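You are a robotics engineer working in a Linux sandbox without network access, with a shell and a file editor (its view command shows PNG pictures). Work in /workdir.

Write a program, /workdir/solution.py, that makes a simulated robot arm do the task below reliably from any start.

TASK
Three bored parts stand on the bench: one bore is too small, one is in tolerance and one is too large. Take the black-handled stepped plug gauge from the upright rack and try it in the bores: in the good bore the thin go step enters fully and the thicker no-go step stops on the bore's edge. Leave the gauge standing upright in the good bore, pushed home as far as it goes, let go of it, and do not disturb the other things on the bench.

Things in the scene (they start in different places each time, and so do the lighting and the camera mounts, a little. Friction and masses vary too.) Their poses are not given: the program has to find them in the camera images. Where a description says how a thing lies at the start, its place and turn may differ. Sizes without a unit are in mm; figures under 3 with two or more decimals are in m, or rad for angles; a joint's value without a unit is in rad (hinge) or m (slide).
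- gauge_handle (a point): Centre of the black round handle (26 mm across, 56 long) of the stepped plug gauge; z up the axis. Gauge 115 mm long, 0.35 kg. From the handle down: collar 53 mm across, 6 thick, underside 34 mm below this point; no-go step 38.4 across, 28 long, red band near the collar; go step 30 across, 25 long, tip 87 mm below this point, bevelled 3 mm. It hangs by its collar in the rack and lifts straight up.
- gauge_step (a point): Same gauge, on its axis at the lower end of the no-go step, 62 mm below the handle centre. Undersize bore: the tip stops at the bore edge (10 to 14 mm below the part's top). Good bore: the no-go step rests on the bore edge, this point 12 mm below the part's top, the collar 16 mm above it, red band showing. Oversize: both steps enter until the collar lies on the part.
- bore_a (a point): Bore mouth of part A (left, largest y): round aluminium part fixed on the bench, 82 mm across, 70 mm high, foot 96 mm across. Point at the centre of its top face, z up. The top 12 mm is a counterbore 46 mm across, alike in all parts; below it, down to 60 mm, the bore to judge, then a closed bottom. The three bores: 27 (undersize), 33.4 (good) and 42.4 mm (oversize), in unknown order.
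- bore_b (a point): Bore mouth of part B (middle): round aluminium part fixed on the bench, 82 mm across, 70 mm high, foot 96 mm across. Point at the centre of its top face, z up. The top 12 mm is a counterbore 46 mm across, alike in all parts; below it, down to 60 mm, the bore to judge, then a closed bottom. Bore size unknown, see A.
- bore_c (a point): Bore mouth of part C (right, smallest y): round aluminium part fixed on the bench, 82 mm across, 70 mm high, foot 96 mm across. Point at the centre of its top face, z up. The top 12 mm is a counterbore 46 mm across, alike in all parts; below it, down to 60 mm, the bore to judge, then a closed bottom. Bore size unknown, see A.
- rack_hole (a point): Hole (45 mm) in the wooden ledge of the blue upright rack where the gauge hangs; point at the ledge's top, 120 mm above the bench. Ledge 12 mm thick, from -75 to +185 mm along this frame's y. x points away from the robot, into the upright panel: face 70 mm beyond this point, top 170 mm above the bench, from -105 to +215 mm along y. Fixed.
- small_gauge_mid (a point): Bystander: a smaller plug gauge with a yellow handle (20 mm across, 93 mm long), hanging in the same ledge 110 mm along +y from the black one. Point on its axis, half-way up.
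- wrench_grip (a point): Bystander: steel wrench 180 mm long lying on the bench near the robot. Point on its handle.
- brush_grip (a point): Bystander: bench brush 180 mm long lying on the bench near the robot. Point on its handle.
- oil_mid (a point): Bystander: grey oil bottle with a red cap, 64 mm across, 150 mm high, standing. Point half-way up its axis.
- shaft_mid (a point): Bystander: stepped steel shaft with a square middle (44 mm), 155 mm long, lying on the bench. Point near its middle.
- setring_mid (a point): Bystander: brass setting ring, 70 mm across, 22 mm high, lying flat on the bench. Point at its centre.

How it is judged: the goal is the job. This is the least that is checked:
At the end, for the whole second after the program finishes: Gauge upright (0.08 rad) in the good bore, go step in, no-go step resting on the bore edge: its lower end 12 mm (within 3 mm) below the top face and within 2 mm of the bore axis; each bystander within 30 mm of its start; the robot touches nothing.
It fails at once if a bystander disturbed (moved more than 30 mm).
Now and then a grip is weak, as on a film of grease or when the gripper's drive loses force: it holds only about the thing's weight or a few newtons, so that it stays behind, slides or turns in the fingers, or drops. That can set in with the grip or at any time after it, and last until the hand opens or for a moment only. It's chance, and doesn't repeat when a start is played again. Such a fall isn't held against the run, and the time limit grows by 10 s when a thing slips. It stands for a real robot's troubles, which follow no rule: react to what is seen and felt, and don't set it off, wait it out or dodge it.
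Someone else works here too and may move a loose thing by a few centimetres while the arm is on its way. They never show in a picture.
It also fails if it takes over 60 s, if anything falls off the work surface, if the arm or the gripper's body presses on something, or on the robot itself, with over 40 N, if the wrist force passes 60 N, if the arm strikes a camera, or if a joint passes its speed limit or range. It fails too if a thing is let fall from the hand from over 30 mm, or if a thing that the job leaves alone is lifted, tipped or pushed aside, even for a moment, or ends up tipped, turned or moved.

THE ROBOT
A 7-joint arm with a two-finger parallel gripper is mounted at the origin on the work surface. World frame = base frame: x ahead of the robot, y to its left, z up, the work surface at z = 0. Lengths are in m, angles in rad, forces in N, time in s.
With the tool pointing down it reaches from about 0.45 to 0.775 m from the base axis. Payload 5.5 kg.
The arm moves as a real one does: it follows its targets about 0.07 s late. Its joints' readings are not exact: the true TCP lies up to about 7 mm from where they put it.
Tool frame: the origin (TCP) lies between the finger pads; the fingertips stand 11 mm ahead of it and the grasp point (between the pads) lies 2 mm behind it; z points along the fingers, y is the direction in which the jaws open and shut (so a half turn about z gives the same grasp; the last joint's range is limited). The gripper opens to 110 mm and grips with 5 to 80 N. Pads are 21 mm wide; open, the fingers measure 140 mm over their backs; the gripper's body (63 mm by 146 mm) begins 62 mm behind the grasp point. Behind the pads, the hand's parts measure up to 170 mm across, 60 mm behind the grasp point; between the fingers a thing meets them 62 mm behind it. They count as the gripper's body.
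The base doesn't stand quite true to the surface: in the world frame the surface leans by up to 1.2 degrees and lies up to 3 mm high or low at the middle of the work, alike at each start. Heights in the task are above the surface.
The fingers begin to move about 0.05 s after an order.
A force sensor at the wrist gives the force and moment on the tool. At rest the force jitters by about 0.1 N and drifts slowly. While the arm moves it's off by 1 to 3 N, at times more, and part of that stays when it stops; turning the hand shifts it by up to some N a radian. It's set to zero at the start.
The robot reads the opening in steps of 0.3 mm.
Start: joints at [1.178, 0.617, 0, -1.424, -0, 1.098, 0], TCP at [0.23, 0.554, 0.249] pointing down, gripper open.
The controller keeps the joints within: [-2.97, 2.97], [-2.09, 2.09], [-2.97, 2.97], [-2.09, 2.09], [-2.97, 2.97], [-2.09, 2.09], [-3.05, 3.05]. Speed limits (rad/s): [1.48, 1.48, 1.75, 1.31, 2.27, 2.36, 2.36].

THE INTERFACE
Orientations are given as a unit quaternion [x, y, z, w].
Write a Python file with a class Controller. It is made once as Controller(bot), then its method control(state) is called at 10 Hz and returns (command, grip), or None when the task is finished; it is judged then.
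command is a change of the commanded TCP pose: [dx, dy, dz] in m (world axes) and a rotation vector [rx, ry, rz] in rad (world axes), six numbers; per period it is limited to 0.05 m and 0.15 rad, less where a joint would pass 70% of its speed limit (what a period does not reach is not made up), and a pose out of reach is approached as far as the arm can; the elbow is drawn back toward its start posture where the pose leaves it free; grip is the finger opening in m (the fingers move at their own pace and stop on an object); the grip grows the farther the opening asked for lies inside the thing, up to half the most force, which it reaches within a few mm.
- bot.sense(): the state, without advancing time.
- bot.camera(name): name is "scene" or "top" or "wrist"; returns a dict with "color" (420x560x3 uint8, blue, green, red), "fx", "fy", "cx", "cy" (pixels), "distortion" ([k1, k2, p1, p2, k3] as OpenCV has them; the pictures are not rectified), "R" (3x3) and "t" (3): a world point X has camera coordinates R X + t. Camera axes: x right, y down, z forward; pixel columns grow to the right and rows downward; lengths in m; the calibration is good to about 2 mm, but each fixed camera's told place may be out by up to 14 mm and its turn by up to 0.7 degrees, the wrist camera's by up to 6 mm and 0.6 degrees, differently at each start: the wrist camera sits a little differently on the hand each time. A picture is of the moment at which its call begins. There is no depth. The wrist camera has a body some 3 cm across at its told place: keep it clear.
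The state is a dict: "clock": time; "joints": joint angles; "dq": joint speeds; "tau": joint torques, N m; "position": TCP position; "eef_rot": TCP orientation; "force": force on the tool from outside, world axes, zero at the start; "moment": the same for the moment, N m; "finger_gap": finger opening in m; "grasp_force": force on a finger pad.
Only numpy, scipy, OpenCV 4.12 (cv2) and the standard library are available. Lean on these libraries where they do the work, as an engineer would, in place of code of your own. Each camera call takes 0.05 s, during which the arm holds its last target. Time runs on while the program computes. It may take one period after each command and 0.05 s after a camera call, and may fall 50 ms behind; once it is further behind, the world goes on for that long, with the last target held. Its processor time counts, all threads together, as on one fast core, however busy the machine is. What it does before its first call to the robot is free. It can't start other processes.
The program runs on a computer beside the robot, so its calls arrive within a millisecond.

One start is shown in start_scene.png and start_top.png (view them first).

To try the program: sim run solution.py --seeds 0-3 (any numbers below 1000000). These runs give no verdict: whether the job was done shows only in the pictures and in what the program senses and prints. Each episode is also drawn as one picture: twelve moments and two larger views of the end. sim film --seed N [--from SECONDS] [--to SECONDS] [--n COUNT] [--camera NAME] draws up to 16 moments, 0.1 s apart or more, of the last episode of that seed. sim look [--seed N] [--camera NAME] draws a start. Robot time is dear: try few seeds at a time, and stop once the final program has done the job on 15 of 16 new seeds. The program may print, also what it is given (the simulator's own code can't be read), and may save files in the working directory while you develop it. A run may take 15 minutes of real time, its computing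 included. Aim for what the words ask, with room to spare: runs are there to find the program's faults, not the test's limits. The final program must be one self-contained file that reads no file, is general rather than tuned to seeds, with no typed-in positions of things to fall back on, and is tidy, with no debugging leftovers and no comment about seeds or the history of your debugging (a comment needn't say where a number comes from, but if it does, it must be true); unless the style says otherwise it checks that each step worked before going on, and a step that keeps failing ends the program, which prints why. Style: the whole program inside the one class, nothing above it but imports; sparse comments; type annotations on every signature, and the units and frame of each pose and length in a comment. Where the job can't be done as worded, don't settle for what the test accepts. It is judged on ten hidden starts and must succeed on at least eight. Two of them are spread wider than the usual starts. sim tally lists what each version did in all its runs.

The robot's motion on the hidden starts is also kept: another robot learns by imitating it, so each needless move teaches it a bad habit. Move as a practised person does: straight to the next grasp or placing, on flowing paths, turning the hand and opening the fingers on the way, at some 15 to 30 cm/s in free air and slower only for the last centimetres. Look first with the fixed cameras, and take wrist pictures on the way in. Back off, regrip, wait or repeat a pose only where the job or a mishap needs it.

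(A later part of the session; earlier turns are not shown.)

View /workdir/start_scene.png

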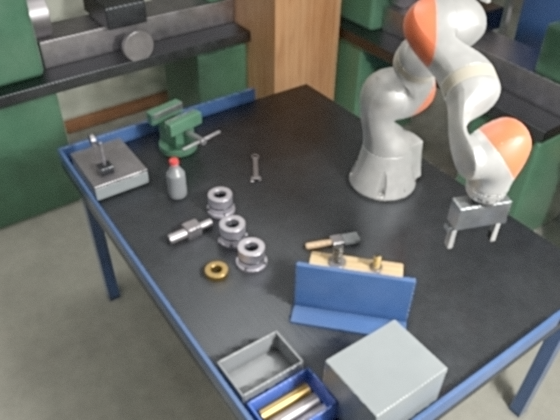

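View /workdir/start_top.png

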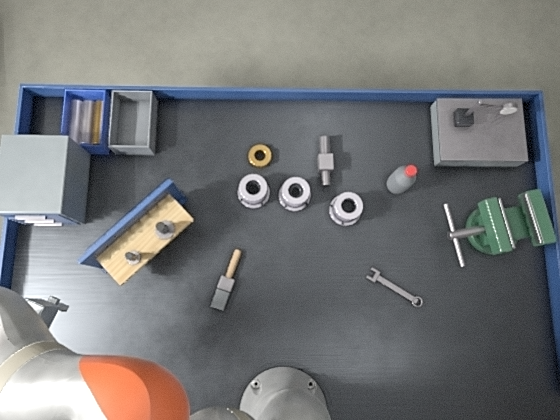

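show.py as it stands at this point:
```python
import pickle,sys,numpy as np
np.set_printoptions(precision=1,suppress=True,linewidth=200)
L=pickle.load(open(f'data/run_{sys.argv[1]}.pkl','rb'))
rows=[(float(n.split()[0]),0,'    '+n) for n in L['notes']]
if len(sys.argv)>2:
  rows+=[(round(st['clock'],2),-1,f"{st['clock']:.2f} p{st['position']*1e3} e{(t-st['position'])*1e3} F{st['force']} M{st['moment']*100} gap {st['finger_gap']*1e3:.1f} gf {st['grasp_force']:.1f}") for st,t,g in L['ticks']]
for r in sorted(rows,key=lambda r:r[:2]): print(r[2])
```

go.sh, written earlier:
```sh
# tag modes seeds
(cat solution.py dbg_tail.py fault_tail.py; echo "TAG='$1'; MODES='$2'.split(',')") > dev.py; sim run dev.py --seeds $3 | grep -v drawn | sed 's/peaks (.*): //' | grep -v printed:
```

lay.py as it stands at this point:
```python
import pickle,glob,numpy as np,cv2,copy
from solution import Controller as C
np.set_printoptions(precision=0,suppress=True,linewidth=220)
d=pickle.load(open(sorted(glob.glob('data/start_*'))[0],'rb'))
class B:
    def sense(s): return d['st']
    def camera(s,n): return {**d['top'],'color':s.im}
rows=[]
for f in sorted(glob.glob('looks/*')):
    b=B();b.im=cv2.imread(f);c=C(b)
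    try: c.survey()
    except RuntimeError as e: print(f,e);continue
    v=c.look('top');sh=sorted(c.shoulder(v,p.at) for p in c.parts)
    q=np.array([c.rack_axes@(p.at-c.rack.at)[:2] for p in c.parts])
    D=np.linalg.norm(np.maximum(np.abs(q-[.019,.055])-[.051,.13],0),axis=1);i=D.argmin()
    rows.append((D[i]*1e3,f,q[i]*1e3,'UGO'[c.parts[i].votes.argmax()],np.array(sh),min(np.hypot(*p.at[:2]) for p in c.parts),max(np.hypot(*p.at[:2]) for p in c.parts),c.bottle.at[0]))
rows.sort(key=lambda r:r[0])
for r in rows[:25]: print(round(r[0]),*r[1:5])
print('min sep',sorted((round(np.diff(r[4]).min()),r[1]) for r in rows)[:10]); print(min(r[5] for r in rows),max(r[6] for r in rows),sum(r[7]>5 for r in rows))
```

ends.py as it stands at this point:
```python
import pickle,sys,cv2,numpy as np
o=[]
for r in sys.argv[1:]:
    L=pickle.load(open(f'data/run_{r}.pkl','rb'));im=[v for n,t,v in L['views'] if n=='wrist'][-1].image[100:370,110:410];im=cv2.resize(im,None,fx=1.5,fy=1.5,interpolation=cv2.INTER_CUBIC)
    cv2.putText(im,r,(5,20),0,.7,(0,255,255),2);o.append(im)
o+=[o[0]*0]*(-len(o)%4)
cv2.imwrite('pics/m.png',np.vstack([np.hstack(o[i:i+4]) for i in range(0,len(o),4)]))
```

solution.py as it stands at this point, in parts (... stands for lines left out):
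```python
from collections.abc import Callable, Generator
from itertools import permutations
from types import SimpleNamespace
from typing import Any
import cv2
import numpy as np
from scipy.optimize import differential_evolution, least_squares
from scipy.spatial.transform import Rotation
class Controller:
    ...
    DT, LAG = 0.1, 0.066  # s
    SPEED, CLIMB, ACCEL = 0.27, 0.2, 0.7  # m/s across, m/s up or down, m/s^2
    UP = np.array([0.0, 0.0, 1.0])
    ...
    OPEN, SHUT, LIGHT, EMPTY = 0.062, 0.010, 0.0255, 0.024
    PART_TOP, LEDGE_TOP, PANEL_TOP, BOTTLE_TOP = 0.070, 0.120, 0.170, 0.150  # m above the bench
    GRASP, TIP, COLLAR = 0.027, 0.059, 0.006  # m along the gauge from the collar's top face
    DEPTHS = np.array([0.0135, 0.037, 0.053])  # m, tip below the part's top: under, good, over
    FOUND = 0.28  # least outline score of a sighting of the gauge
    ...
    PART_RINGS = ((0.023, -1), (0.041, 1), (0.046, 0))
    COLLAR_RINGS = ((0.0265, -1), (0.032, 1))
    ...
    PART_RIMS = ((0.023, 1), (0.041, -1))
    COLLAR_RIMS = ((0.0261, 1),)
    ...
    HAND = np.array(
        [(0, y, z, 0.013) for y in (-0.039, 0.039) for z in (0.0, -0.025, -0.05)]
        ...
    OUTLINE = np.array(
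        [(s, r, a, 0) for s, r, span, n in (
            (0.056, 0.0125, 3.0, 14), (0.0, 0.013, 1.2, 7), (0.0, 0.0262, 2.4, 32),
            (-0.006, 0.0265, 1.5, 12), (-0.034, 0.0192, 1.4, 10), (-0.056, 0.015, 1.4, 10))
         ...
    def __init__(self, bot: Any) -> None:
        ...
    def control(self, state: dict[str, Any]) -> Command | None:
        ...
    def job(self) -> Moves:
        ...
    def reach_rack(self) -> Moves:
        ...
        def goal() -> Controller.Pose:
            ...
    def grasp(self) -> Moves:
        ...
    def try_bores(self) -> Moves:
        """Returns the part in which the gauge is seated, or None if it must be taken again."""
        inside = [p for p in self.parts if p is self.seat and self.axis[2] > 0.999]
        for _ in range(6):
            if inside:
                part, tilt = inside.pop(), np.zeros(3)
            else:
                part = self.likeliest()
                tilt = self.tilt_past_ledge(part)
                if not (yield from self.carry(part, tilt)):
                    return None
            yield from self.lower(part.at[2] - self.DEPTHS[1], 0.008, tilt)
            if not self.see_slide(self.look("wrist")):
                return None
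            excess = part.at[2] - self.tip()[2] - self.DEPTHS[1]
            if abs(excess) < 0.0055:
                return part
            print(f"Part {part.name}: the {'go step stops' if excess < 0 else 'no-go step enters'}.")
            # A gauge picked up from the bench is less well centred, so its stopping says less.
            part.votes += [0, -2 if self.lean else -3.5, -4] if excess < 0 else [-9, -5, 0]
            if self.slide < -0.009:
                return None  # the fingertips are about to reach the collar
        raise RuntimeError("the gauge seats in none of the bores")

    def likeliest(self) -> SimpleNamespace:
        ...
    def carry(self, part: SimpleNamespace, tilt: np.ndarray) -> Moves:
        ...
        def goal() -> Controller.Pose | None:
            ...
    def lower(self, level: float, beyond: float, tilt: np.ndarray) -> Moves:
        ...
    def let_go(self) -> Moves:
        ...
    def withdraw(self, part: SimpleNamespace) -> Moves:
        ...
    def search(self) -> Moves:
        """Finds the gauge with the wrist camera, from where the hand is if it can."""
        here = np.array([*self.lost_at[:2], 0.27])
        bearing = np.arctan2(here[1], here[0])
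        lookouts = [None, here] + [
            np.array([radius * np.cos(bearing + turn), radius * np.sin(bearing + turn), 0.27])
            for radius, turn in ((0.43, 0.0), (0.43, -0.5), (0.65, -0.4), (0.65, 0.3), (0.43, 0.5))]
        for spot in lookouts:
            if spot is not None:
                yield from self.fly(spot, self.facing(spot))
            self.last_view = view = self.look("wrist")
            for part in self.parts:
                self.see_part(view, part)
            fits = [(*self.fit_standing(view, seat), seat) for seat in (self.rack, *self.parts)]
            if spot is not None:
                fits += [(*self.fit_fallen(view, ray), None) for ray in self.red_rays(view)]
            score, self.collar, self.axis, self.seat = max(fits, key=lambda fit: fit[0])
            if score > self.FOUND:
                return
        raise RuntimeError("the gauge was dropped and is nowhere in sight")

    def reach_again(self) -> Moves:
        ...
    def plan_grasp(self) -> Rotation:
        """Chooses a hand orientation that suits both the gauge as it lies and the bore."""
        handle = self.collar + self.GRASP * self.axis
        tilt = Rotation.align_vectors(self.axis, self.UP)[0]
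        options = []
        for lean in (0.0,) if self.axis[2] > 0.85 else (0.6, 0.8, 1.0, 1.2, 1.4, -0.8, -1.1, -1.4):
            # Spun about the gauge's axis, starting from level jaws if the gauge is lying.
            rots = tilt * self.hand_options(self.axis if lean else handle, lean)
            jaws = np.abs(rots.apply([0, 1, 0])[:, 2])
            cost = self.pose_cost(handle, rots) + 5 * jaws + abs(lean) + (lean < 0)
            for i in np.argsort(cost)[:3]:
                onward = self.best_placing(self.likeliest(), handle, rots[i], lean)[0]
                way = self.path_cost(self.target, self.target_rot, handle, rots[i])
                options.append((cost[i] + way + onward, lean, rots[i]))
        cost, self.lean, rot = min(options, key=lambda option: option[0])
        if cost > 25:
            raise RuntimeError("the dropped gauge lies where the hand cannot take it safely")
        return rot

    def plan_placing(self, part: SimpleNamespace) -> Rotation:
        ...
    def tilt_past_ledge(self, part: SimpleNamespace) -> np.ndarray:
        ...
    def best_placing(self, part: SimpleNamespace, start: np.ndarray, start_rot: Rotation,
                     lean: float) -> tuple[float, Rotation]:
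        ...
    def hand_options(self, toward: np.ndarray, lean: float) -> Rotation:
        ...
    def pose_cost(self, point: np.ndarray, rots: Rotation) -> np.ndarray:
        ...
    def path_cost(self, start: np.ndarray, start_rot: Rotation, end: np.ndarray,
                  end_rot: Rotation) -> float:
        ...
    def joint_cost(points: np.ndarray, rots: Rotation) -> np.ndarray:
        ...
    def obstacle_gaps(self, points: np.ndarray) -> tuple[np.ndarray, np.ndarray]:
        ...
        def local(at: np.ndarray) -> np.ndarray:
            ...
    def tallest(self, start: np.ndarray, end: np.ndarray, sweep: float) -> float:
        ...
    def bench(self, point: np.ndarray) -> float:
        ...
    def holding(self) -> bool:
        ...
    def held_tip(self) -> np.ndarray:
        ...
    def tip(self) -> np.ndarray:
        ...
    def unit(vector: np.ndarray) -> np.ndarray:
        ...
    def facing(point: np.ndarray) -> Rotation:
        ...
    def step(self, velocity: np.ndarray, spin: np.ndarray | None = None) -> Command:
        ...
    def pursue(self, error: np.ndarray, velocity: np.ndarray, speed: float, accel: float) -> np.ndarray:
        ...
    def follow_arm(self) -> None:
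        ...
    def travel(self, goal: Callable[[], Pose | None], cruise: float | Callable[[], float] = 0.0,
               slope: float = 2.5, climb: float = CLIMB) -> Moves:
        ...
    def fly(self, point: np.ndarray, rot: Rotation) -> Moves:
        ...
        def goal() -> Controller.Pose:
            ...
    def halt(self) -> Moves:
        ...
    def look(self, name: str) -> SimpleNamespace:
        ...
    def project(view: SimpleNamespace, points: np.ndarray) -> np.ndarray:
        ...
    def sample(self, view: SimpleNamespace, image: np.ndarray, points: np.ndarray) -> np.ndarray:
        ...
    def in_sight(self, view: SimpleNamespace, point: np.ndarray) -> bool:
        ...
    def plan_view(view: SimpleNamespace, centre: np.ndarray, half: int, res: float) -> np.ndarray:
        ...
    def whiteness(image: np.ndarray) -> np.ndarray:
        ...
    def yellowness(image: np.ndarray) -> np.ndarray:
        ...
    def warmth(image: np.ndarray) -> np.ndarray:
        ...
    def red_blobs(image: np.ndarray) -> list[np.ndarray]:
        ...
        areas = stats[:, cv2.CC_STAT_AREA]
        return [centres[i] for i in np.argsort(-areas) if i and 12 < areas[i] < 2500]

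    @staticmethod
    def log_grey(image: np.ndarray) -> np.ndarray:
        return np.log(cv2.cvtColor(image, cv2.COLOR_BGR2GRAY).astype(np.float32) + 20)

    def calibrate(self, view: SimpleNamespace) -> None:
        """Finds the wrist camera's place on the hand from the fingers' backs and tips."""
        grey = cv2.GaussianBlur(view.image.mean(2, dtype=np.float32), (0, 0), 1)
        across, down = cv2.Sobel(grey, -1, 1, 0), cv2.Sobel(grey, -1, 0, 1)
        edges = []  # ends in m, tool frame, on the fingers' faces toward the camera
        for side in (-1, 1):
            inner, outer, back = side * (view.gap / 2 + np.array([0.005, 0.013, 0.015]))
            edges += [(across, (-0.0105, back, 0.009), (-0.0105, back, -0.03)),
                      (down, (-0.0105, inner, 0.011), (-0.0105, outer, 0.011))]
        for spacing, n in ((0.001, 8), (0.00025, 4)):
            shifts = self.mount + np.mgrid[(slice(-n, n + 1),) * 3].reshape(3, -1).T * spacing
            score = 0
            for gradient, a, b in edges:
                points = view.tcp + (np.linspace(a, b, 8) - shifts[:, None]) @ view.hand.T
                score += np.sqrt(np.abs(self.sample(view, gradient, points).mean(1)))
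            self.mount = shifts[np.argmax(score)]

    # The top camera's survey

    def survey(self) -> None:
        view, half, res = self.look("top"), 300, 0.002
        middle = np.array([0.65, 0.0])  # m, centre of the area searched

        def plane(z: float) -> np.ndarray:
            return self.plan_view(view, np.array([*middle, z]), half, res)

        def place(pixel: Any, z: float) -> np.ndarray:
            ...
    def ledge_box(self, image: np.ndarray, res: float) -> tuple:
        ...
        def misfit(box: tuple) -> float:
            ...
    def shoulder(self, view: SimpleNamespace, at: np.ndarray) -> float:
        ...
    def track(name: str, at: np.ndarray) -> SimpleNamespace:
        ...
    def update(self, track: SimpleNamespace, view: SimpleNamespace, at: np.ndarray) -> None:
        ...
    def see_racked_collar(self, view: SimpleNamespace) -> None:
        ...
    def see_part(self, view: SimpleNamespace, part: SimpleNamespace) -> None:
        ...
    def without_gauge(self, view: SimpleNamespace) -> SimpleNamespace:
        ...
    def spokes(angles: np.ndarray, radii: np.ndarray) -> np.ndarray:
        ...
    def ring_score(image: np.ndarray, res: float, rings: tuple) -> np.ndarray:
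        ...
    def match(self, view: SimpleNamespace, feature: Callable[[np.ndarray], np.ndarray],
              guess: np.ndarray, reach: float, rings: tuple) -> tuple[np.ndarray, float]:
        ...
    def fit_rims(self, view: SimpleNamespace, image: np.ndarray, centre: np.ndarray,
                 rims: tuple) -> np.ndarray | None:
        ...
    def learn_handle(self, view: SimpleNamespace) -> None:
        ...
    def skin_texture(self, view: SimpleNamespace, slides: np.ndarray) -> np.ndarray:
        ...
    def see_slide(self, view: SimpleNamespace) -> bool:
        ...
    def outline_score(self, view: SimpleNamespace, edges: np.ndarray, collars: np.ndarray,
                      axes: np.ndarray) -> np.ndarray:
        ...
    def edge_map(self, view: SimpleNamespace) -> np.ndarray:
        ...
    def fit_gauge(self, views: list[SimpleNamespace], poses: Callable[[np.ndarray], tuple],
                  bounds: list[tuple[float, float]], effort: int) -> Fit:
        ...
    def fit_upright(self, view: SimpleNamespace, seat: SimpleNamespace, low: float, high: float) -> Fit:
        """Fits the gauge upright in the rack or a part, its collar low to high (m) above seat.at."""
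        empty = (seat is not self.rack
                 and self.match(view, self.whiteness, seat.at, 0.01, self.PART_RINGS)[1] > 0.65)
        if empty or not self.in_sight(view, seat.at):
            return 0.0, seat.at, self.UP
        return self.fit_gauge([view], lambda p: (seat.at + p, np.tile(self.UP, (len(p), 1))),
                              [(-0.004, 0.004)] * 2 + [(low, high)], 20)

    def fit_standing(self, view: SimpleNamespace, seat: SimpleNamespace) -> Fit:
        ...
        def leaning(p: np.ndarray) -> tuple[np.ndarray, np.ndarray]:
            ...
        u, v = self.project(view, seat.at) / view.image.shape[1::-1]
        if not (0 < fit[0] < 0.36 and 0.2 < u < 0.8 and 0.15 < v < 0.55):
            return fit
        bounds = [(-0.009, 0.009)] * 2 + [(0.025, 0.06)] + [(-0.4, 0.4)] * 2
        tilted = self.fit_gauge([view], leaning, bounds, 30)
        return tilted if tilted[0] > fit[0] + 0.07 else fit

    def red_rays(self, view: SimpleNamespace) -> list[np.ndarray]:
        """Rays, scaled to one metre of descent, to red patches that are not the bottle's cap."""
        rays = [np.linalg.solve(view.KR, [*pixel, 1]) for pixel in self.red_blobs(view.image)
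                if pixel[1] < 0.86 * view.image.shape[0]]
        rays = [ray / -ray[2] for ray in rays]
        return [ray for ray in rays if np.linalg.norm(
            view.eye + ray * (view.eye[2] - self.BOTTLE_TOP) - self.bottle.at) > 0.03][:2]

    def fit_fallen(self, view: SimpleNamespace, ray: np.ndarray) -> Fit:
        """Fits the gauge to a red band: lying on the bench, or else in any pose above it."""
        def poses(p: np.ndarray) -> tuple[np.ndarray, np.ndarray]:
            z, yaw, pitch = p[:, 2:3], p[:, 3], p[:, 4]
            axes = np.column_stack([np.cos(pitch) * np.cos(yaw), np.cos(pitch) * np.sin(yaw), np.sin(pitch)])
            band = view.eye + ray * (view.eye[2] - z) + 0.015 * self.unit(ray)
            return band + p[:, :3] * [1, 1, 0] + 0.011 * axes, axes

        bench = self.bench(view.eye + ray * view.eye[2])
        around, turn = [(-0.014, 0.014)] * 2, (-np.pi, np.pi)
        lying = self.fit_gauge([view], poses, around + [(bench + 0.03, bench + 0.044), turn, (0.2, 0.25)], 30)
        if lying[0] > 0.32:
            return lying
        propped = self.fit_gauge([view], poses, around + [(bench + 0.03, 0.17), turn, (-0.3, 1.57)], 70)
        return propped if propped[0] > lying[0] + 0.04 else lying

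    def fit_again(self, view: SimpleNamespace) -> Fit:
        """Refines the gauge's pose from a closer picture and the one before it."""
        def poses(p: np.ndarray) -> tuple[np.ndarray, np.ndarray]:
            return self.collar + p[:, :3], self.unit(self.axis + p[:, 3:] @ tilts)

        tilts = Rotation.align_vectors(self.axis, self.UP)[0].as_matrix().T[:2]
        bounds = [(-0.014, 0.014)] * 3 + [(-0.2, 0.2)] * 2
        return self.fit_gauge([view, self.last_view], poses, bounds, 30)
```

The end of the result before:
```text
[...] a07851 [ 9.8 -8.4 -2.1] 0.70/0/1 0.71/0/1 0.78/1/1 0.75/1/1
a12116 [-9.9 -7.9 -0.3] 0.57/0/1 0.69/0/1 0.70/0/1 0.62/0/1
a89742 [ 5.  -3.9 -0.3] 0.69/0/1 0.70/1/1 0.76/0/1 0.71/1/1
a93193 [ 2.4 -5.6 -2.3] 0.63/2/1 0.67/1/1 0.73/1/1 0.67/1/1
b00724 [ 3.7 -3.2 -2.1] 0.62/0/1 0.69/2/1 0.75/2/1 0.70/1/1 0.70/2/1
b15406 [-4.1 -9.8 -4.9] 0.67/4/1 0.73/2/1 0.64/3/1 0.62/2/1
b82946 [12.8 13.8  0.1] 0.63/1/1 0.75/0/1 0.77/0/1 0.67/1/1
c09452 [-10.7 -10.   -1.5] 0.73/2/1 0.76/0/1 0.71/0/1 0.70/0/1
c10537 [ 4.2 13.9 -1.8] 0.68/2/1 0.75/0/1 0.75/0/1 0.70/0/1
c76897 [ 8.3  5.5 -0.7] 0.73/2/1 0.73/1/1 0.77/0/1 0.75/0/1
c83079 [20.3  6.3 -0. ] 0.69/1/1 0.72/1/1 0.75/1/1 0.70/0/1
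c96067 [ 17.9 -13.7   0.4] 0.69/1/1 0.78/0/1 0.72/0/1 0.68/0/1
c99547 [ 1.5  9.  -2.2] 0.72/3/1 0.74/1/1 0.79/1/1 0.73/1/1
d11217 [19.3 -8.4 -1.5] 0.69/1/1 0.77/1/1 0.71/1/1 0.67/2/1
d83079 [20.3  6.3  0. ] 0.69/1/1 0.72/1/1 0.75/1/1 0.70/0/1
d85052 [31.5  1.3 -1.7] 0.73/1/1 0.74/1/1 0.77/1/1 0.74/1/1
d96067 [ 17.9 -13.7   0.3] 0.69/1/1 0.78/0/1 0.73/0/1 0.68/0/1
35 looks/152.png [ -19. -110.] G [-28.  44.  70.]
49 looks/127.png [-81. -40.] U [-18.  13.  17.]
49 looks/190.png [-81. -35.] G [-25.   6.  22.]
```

```bash
cd /workdir; mkdir -p wl; for s in $(seq 100 169) 204; do p=$(sim look --seed $s --camera wrist | awk '{print $2}'); mv $p wl/$s.png; done
cat > cal.py <<'E'
import pickle,glob,numpy as np,cv2
from solution import Controller as C
d=pickle.load(open(sorted(glob.glob('data/start_*'))[0],'rb'))
class B:
    def sense(s): return d['st']
    def camera(s,n): return {**d['wrist'],'color':s.im}
o=[];M=[]
for f in sorted(glob.glob('wl/*')):
    b=B();b.im=cv2.imread(f);c=C(b);c.calibrate(c.look('wrist'));v=c.look('wrist');M.append(c.mount);im=v.image.copy()
    for s in(-1,1):
        P=np.array([(-.0105,s*(v.gap/2+.003),.011),(-.0105,s*(v.gap/2+.015),.011),(-.0105,s*(v.gap/2+.015),-.03)])
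        cv2.polylines(im,[(c.project(v,v.tcp+P@v.hand.T)*16).astype(np.int32)],False,(0,0,255),1,cv2.LINE_AA,4)
    t=np.hstack([im[235:335,30:150],im[235:335,360:480]]);cv2.putText(t,f[3:6],(95,95),0,.5,(0,255,255));o.append(t)
o+=[o[0]*0]*(-len(o)%8)
cv2.imwrite('pics/m.png',np.vstack([np.hstack(o[i:i+8]) for i in range(0,len(o),8)]));M=np.array(M)*1e3;print(M.mean(0),M.min(0),M.max(0),np.sort(np.linalg.norm(M,axis=1))[-5:])
E
python cal.py
```

View /workdir/pics/m.png

```bash
cd /workdir; bash go.sh e drop 17;  bash go.sh e drop 26-29; for f in $(ls -tr data/run_e*); do r=${f:9:6}; echo == $r; python show.py $r | grep -v -e 'see ' -e 'True 0.0' -e survey; done
```

```text
[-1.72887324  0.16549296 -1.00704225] [-8.   -7.25 -8.5 ] [4.   6.   5.25] [ 6.79613861  7.32290926  7.66077672  8.00780869 12.26019984]
```

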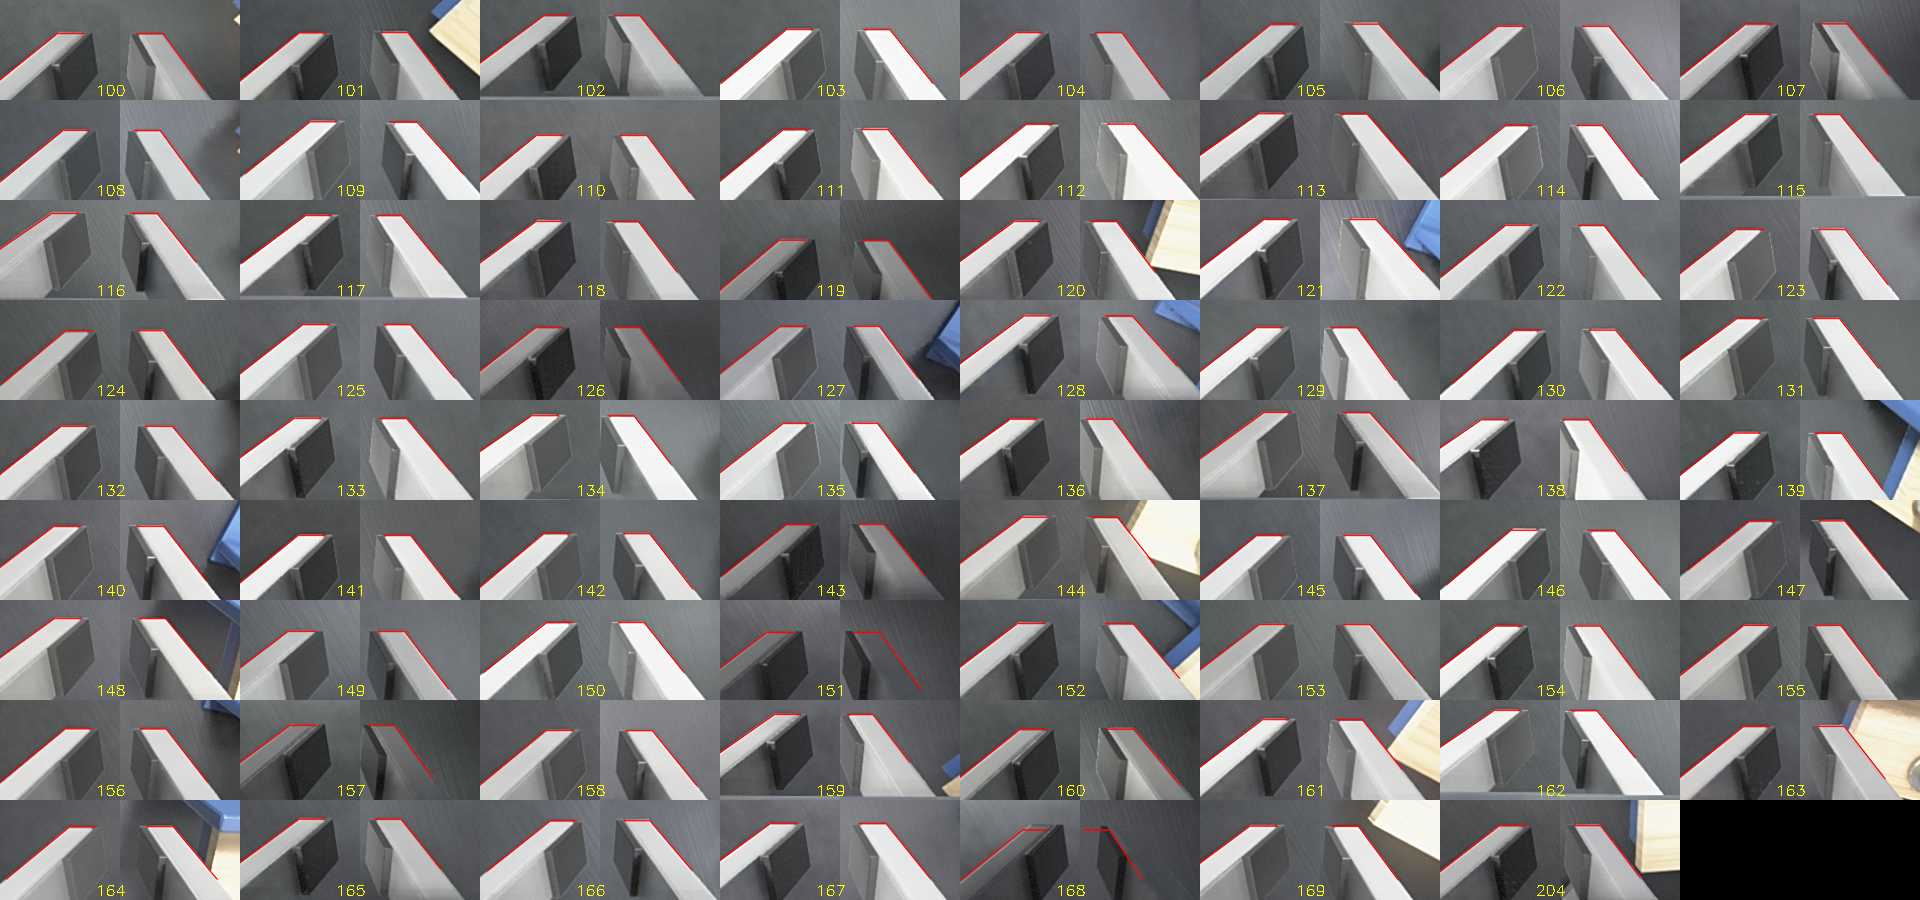

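```text
seed 17: ran (8.92 s, 0.07 s of it while the program computed)
  {'wrist_N': 21.08, 'joint_speed': 0.34}
    data/run_e11217.pkl
    mode drop
    Part A: the go step stops.
    Stopped: the wrist camera cannot follow both the gauge and part B.
1 run
seed 26: ran (16.17 s, 1.27 s of it while the program computed)
  {'wrist_N': 7.69, 'joint_speed': 0.65}
    data/run_e07103.pkl
    mode drop
    The gauge is not known to be home: taking it again.
    Stopped: the dropped gauge lies where the hand cannot take it safely.
seed 27: ran (16.28 s, 0.63 s of it while the program computed)
  {'wrist_N': 20.21, 'joint_speed': 0.58}
    data/run_e92090.pkl
    mode drop
    The gauge is not known to be home: taking it again.
    The gauge stands in the good bore, part B.
seed 28: ran (17.07 s, 0.52 s of it while the program computed)
  {'wrist_N': 24.29, 'joint_speed': 0.6}
    data/run_e05447.pkl
    mode drop
    The gauge is not known to be home: taking it again.
    The gauge stands in the good bore, part C.
seed 29: ran (6.76 s, 0.31 s of it while the program computed)
  {'wrist_N': 9.04, 'joint_speed': 0.37}
    data/run_e17318.pkl
    mode drop
    The gauge is not known to be home: taking it again.
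    Stopped: the dropped gauge lies where the hand cannot take it safely.
4 run
== e11217
    4.87 lowered 0.0306 [0.5335 0.1    0.0724] depth -0.0049 F [ 1.6 -0.1  1. ] (0.008, array([ 0., -0.,  0.]))
    4.87 slide True 2.5
    5.12 slide True -1.5
    5.27 slide False -1.5
    5.52 slide False -1.5
    6.72 slide False 0.0
    6.97 slide False 0.0
    7.12 slide False 0.0
    7.27 slide False 0.0
    7.42 slide False 0.0
    7.57 slide False 0.0
== e17318
    4.30 slide False 0.0
    4.45 fit 1 0.185 [0.4516 0.1947 0.1273] [0. 0. 1.]
    5.10 fit 1 0.195 [0.4506 0.1948 0.1272] [0. 0. 1.]
    5.10 fit 1 0.191 [ 0.4626 -0.2387  0.0755] [0. 0. 1.]
    5.10 fit 1 0.457 [0.4788 0.1278 0.0278] [0.6174 0.7611 0.1988]
== e05447
    4.50 slide False 0.0
    4.65 fit 1 0.18 [0.5051 0.1884 0.1252] [0. 0. 1.]
    5.38 fit 1 0.193 [0.5052 0.1884 0.1257] [0. 0. 1.]
    5.38 fit 1 0.517 [ 0.5562 -0.0494  0.0324] [ 0.2022 -0.9544  0.2195]
    5.38 plan 0.6 [[0.15, -0.72, -0.68], [-0.98, -0.21, 0.0], [-0.14, 0.67, -0.73]]
    8.65 fit 2 0.455 [ 0.553  -0.0496  0.0261] [ 0.1769 -0.9616  0.2096]
    14.97 lowered 0.0391 [ 0.6039 -0.3629  0.0377] depth 0.0384 F [-6.5 -3.9 23.6] (0.008, array([ 0.,  0., -0.]))
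    14.97 slide True -0.5
    15.72 fit 1 0.392 [ 0.6037 -0.3641  0.0957] [0. 0. 1.]
== e92090
    3.95 slide False 0.0
    4.10 fit 1 0.18 [0.47   0.2623 0.1246] [0. 0. 1.]
    4.10 fit 1 0.159 [0.4413 0.0632 0.0731] [0. 0. 1.]
    4.86 fit 1 0.209 [0.4708 0.2657 0.1246] [0. 0. 1.]
    4.86 fit 1 0.274 [0.4412 0.067  0.0736] [0. 0. 1.]
    4.86 fit 1 0.585 [0.5435 0.0701 0.0271] [ 0.3538 -0.9122  0.2067]
    4.86 plan 1.0 [[0.34, -0.87, -0.35], [-0.93, -0.36, -0.0], [-0.13, 0.33, -0.93]]
    8.12 fit 2 0.55 [0.5433 0.07   0.0295] [ 0.3466 -0.9089  0.2318]
    14.18 lowered 0.0345 [ 0.5823 -0.0385  0.0347] depth 0.0367 F [-2.   3.4 19.3] (0.008, array([ 0.,  0., -0.]))
    14.18 slide True -1.0
    14.93 fit 1 0.41 [ 0.5812 -0.0406  0.0937] [0. 0. 1.]
== e07103
    3.85 slide False 0.0
    4.10 slide False 0.0
    4.35 fit 1 0.166 [0.4876 0.2274 0.1205] [0. 0. 1.]
    5.00 fit 1 0.182 [0.4885 0.2302 0.1219] [0. 0. 1.]
    5.95 fit 1 0.213 [0.4889 0.2279 0.1245] [0. 0. 1.]
    7.20 fit 1 0.158 [ 0.4439 -0.3836  0.0915] [0. 0. 1.]
    7.20 fit 1 0.211 [0.5509 0.0856 0.0211] [-0.5142 -0.8291  0.2195]
    7.20 fit 1 0.293 [0.5375 0.0536 0.1322] [-0.0776  0.2776  0.9576]
    7.20 plan 0.0 [[-0.36, 0.89, -0.29], [0.93, 0.36, -0.03], [0.08, -0.28, -0.96]]
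    9.68 fit 2 0.106 [0.5397 0.0632 0.1183] [-0.0416  0.2784  0.9596]
    12.21 fit 1 0.182 [0.4902 0.2302 0.1243] [0. 0. 1.]
    13.16 fit 1 0.218 [0.4882 0.2271 0.1245] [0. 0. 1.]
    14.41 fit 1 0.163 [ 0.4409 -0.3836  0.0912] [0. 0. 1.]
    14.41 fit 1 0.211 [0.5508 0.0853 0.0207] [-0.5113 -0.8302  0.2222]
    14.41 fit 1 0.293 [0.5474 0.1202 0.0364] [0.0511 0.323  0.945 ]
```

```bash
cd /workdir; python - <<'E'
import pickle,cv2,numpy as np
o=[]
for r,ts in (('e11217',(4.6,4.87,5.27,7.5)),('e07103',(4.35,5.0,5.95,7.2)),('e17318',(4.0,4.45,5.1,5.1))):
    V=pickle.load(open(f'data/run_{r}.pkl','rb'))['views']
    o.append(np.hstack([min(V,key=lambda v:abs(v[1]-t))[2].image for t in ts]))
cv2.imwrite('pics/m.png',np.vstack(o))
E
```

View /workdir/pics/m.png

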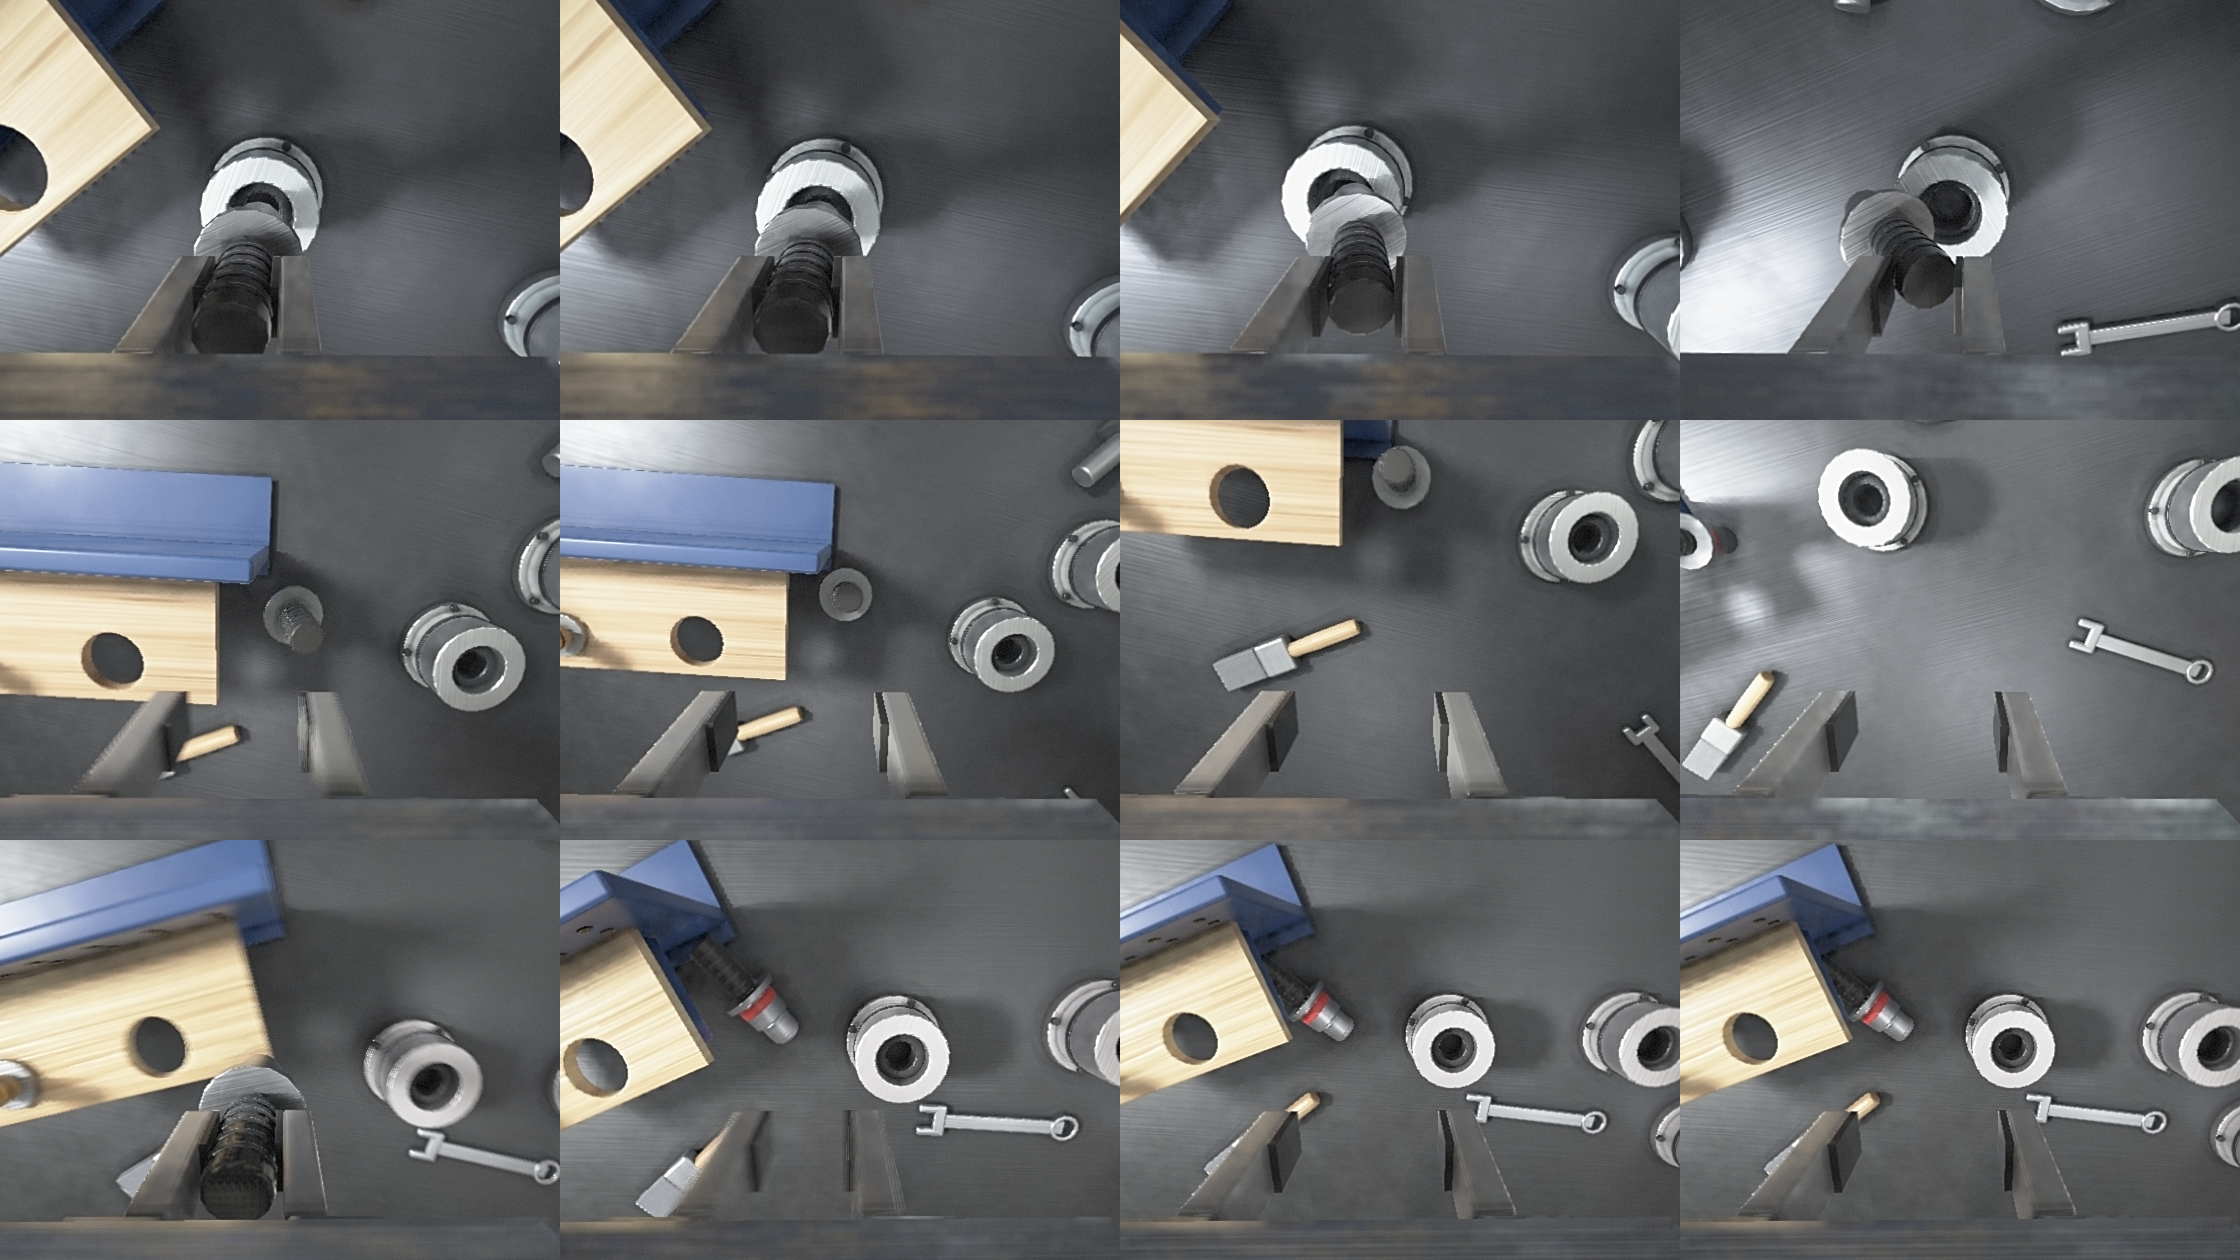

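```bash
cd /workdir; python - <<'E'
s=open('solution.py').read()
def rep(a,b):
    global s
    assert s.count(a)==1,a
    s=s.replace(a,b)
def span(a,b,new):
    global s
    i=s.index(a);j=s.index(b,i);s=s[:i]+new+s[j:]
rep('''            if not self.see_slide(self.look("wrist")):
                return None
            excess''','''            if not (self.holding() and self.see_slide(self.look("wrist"))):
                return None
            excess''')
span("    def calibrate(","    # The top camera's survey",'''    def calibrate(self, view: SimpleNamespace) -> None:
        """Finds the wrist camera's place on the hand from the edges of the fingers and pads."""
        grey = cv2.GaussianBlur(self.log_grey(view.image), (0, 0), 1)
        gradient = np.dstack([cv2.Sobel(grey, -1, 1, 0), cv2.Sobel(grey, -1, 0, 1)])
        near, tip, heel = -0.0105, 0.011, -0.015  # m, tool frame; y counts from the pad's face
        finger = np.array([
            [(near, 0.015, 0.009), (near, 0.015, -0.03)], [(near, 0.005, tip), (near, 0.013, tip)],
            [(near, 0.003, 0.009), (near, 0.003, -0.013)], [(-0.009, 0, tip), (0.009, 0, tip)],
            [(-near, 0, 0.009), (-near, 0, -0.013)], [(-0.009, 0.003, heel), (0.009, 0.003, heel)],
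        ]) + [0, view.gap / 2, 0]
        edges = view.tcp + np.vstack([finger, finger * [1, -1, 1]]) @ view.hand.T
        for spacing, n in ((0.001, 8), (0.00025, 4)):
            shifts = self.mount + np.mgrid[(slice(-n, n + 1),) * 3].reshape(3, -1).T * spacing
            shifts = shifts[np.linalg.norm(shifts, axis=1) < 0.01]
            score = 0
            for ends in edges:
                du, dv = self.unit(np.subtract(*self.project(view, ends)))
                points = np.linspace(*ends, 8) - (shifts @ view.hand.T)[:, None]
                score += np.sqrt(np.abs(self.sample(view, gradient, points).mean(1) @ [dv, -du]))
            self.mount = shifts[np.argmax(score)]

''')
rep('''for ray in self.red_rays(view)]
''','''for ray in self.red_rays(view)]
                fits += [(*fit, None) for fit in self.fit_on_tip(view)]
''')
rep("return propped if propped[0] > lying[0] + 0.04 else lying","return propped if propped[0] > 0.36 else lying")
rep("    def red_rays(",'''    def fit_on_tip(self, view: SimpleNamespace) -> list[Fit]:
        """Fits the gauge to collar-sized circles, as if it stood on the bench or the ledge."""
        half, res, fits = 250, 0.001, []
        for floor in (self.bench(view.tcp), self.rack.at[2] - self.COLLAR):
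            centre = np.array([*view.tcp[:2], floor + self.TIP])
            grey = cv2.cvtColor(self.plan_view(view, centre, half, res), cv2.COLOR_BGR2GRAY)
            circles = cv2.HoughCircles(cv2.GaussianBlur(grey, (0, 0), 1), cv2.HOUGH_GRADIENT, 1, 30,
                                       param1=40, param2=14, minRadius=25, maxRadius=28)
            for x, y, _ in [] if circles is None else circles[0]:
                at = centre + [(x - half) * res, (y - half) * res, 0]
                gaps, tops = self.obstacle_gaps(at)
                support = tops[gaps == 0].max(initial=self.bench(at))
                free = all(self.apart(view, at, part.at) > 0.045 for part in self.parts)
                if free and abs(support - floor) < 0.02 and self.in_sight(view, at):
                    fits.append(self.fit_gauge([view], lambda p: self.upright(at + p), [(-0.005, 0.005)] * 3, 12))
        return [fit for fit in fits if fit[0] > 0.36]

    @staticmethod
    def apart(view: SimpleNamespace, a: np.ndarray, b: np.ndarray) -> float:
        """How far (m) the line of sight through a passes from b, at b's height."""
        return np.linalg.norm(view.eye + (a - view.eye) * (b - view.eye)[2] / (a - view.eye)[2] - b)

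    def upright(self, collars: np.ndarray) -> tuple[np.ndarray, np.ndarray]:
        return collars, np.tile(self.UP, (len(collars), 1))

    def red_rays(''')
rep('''        return self.fit_gauge([view], lambda p: (seat.at + p, np.tile(self.UP, (len(p), 1))),
                              [(-0.004, 0.004)] * 2 + [(low, high)], 20)''','''        bounds = [(-0.004, 0.004)] * 2 + [(low, high)]
        return self.fit_gauge([view], lambda p: self.upright(seat.at + p), bounds, 20)''')
rep('''        return [ray for ray in rays if np.linalg.norm(
            view.eye + ray * (view.eye[2] - self.BOTTLE_TOP) - self.bottle.at) > 0.03][:2]''','''        return [ray for ray in rays if self.apart(view, view.eye + ray, self.bottle.at) > 0.03][:2]''')
rep("for lean in (0.0,) if self.axis[2] > 0.85","for lean in (0.0, 0.6) if self.axis[2] > 0.85")
rep('''        return self.fit_gauge([view, self.last_view], poses, bounds, 30)''','''        score, collar, axis = self.fit_gauge([view, self.last_view], poses, bounds, 30)
        return score, collar, self.UP if axis[2] > 0.995 else axis''')
open('solution.py','w').write(s)
E
python cal.py; cat > off4.py <<'E'
import pickle,glob,numpy as np,time
from solution import Controller as C
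np.set_printoptions(precision=3,suppress=True,linewidth=220)
for f in sorted(glob.glob('data/run_[bde]*')):
    L=pickle.load(open(f,'rb'));c=C(None);v=L['views'][0][2];c.look=lambda n:v;c.survey();top=c.rack.at
    for n,t,v in L['views'][2:6]: c.see_racked_collar(v)
    for p in c.parts+[c.bottle]: p.at[:2]+=(c.rack.at-top)[:2]
    for n,t,v in L['views'][6:]:
        if v.gap>.055 and v.tcp[2]>.26:
            for p in c.parts: c.see_part(v,p)
            t0=time.time();r=c.fit_on_tip(v);print(f[9:-4],round(t,1),[(round(a,2),b) for a,b,_ in r],round(time.time()-t0,2))
E
python off4.py
```

View /workdir/pics/m.png

```text
[-1.44014085  0.35915493 -0.15492958] [-7.   -7.   -5.75] [4.25 5.75 5.5 ] [6.73145601 6.75925292 7.17635005 7.18070331 7.8620926 ]
b00724 6.3 [] 0.01
b15406 5.0 [(np.float64(0.55), array([0.496, 0.233, 0.055]))] 0.05
b15406 5.9 [(np.float64(0.66), array([0.502, 0.225, 0.063]))] 0.05
b15406 7.1 [] 0.07
b15406 8.6 [] 0.01
d11217 4.8 [] 0.05
d11217 5.9 [] 0.01
d11217 7.2 [] 0.01
d11217 8.5 [] 0.01
d11217 12.2 [] 0.06
d11217 13.2 [] 0.01
d11217 14.5 [] 0.01
d11217 15.8 [] 0.01
d11217 19.0 [] 0.01
d11217 22.7 [] 0.01
d11217 24.2 [] 0.01
d11217 25.4 [] 0.01
d11217 26.8 [] 0.01
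d11217 29.2 [] 0.06
d11217 31.0 [] 0.01
e05447 5.4 [] 0.01
e07103 5.0 [(np.float64(0.45), array([0.55 , 0.111, 0.064]))] 0.05
e07103 6.0 [(np.float64(0.47), array([0.542, 0.113, 0.064]))] 0.1
e07103 7.2 [(np.float64(0.41), array([0.546, 0.111, 0.06 ]))] 0.05
e07103 12.2 [(np.float64(0.47), array([0.542, 0.111, 0.063]))] 0.05
e07103 13.2 [(np.float64(0.5), array([0.541, 0.109, 0.065]))] 0.05
e07103 14.4 [(np.float64(0.41), array([0.546, 0.113, 0.055]))] 0.05
e17318 5.1 [] 0.01
e92090 4.9 [] 0.06
```

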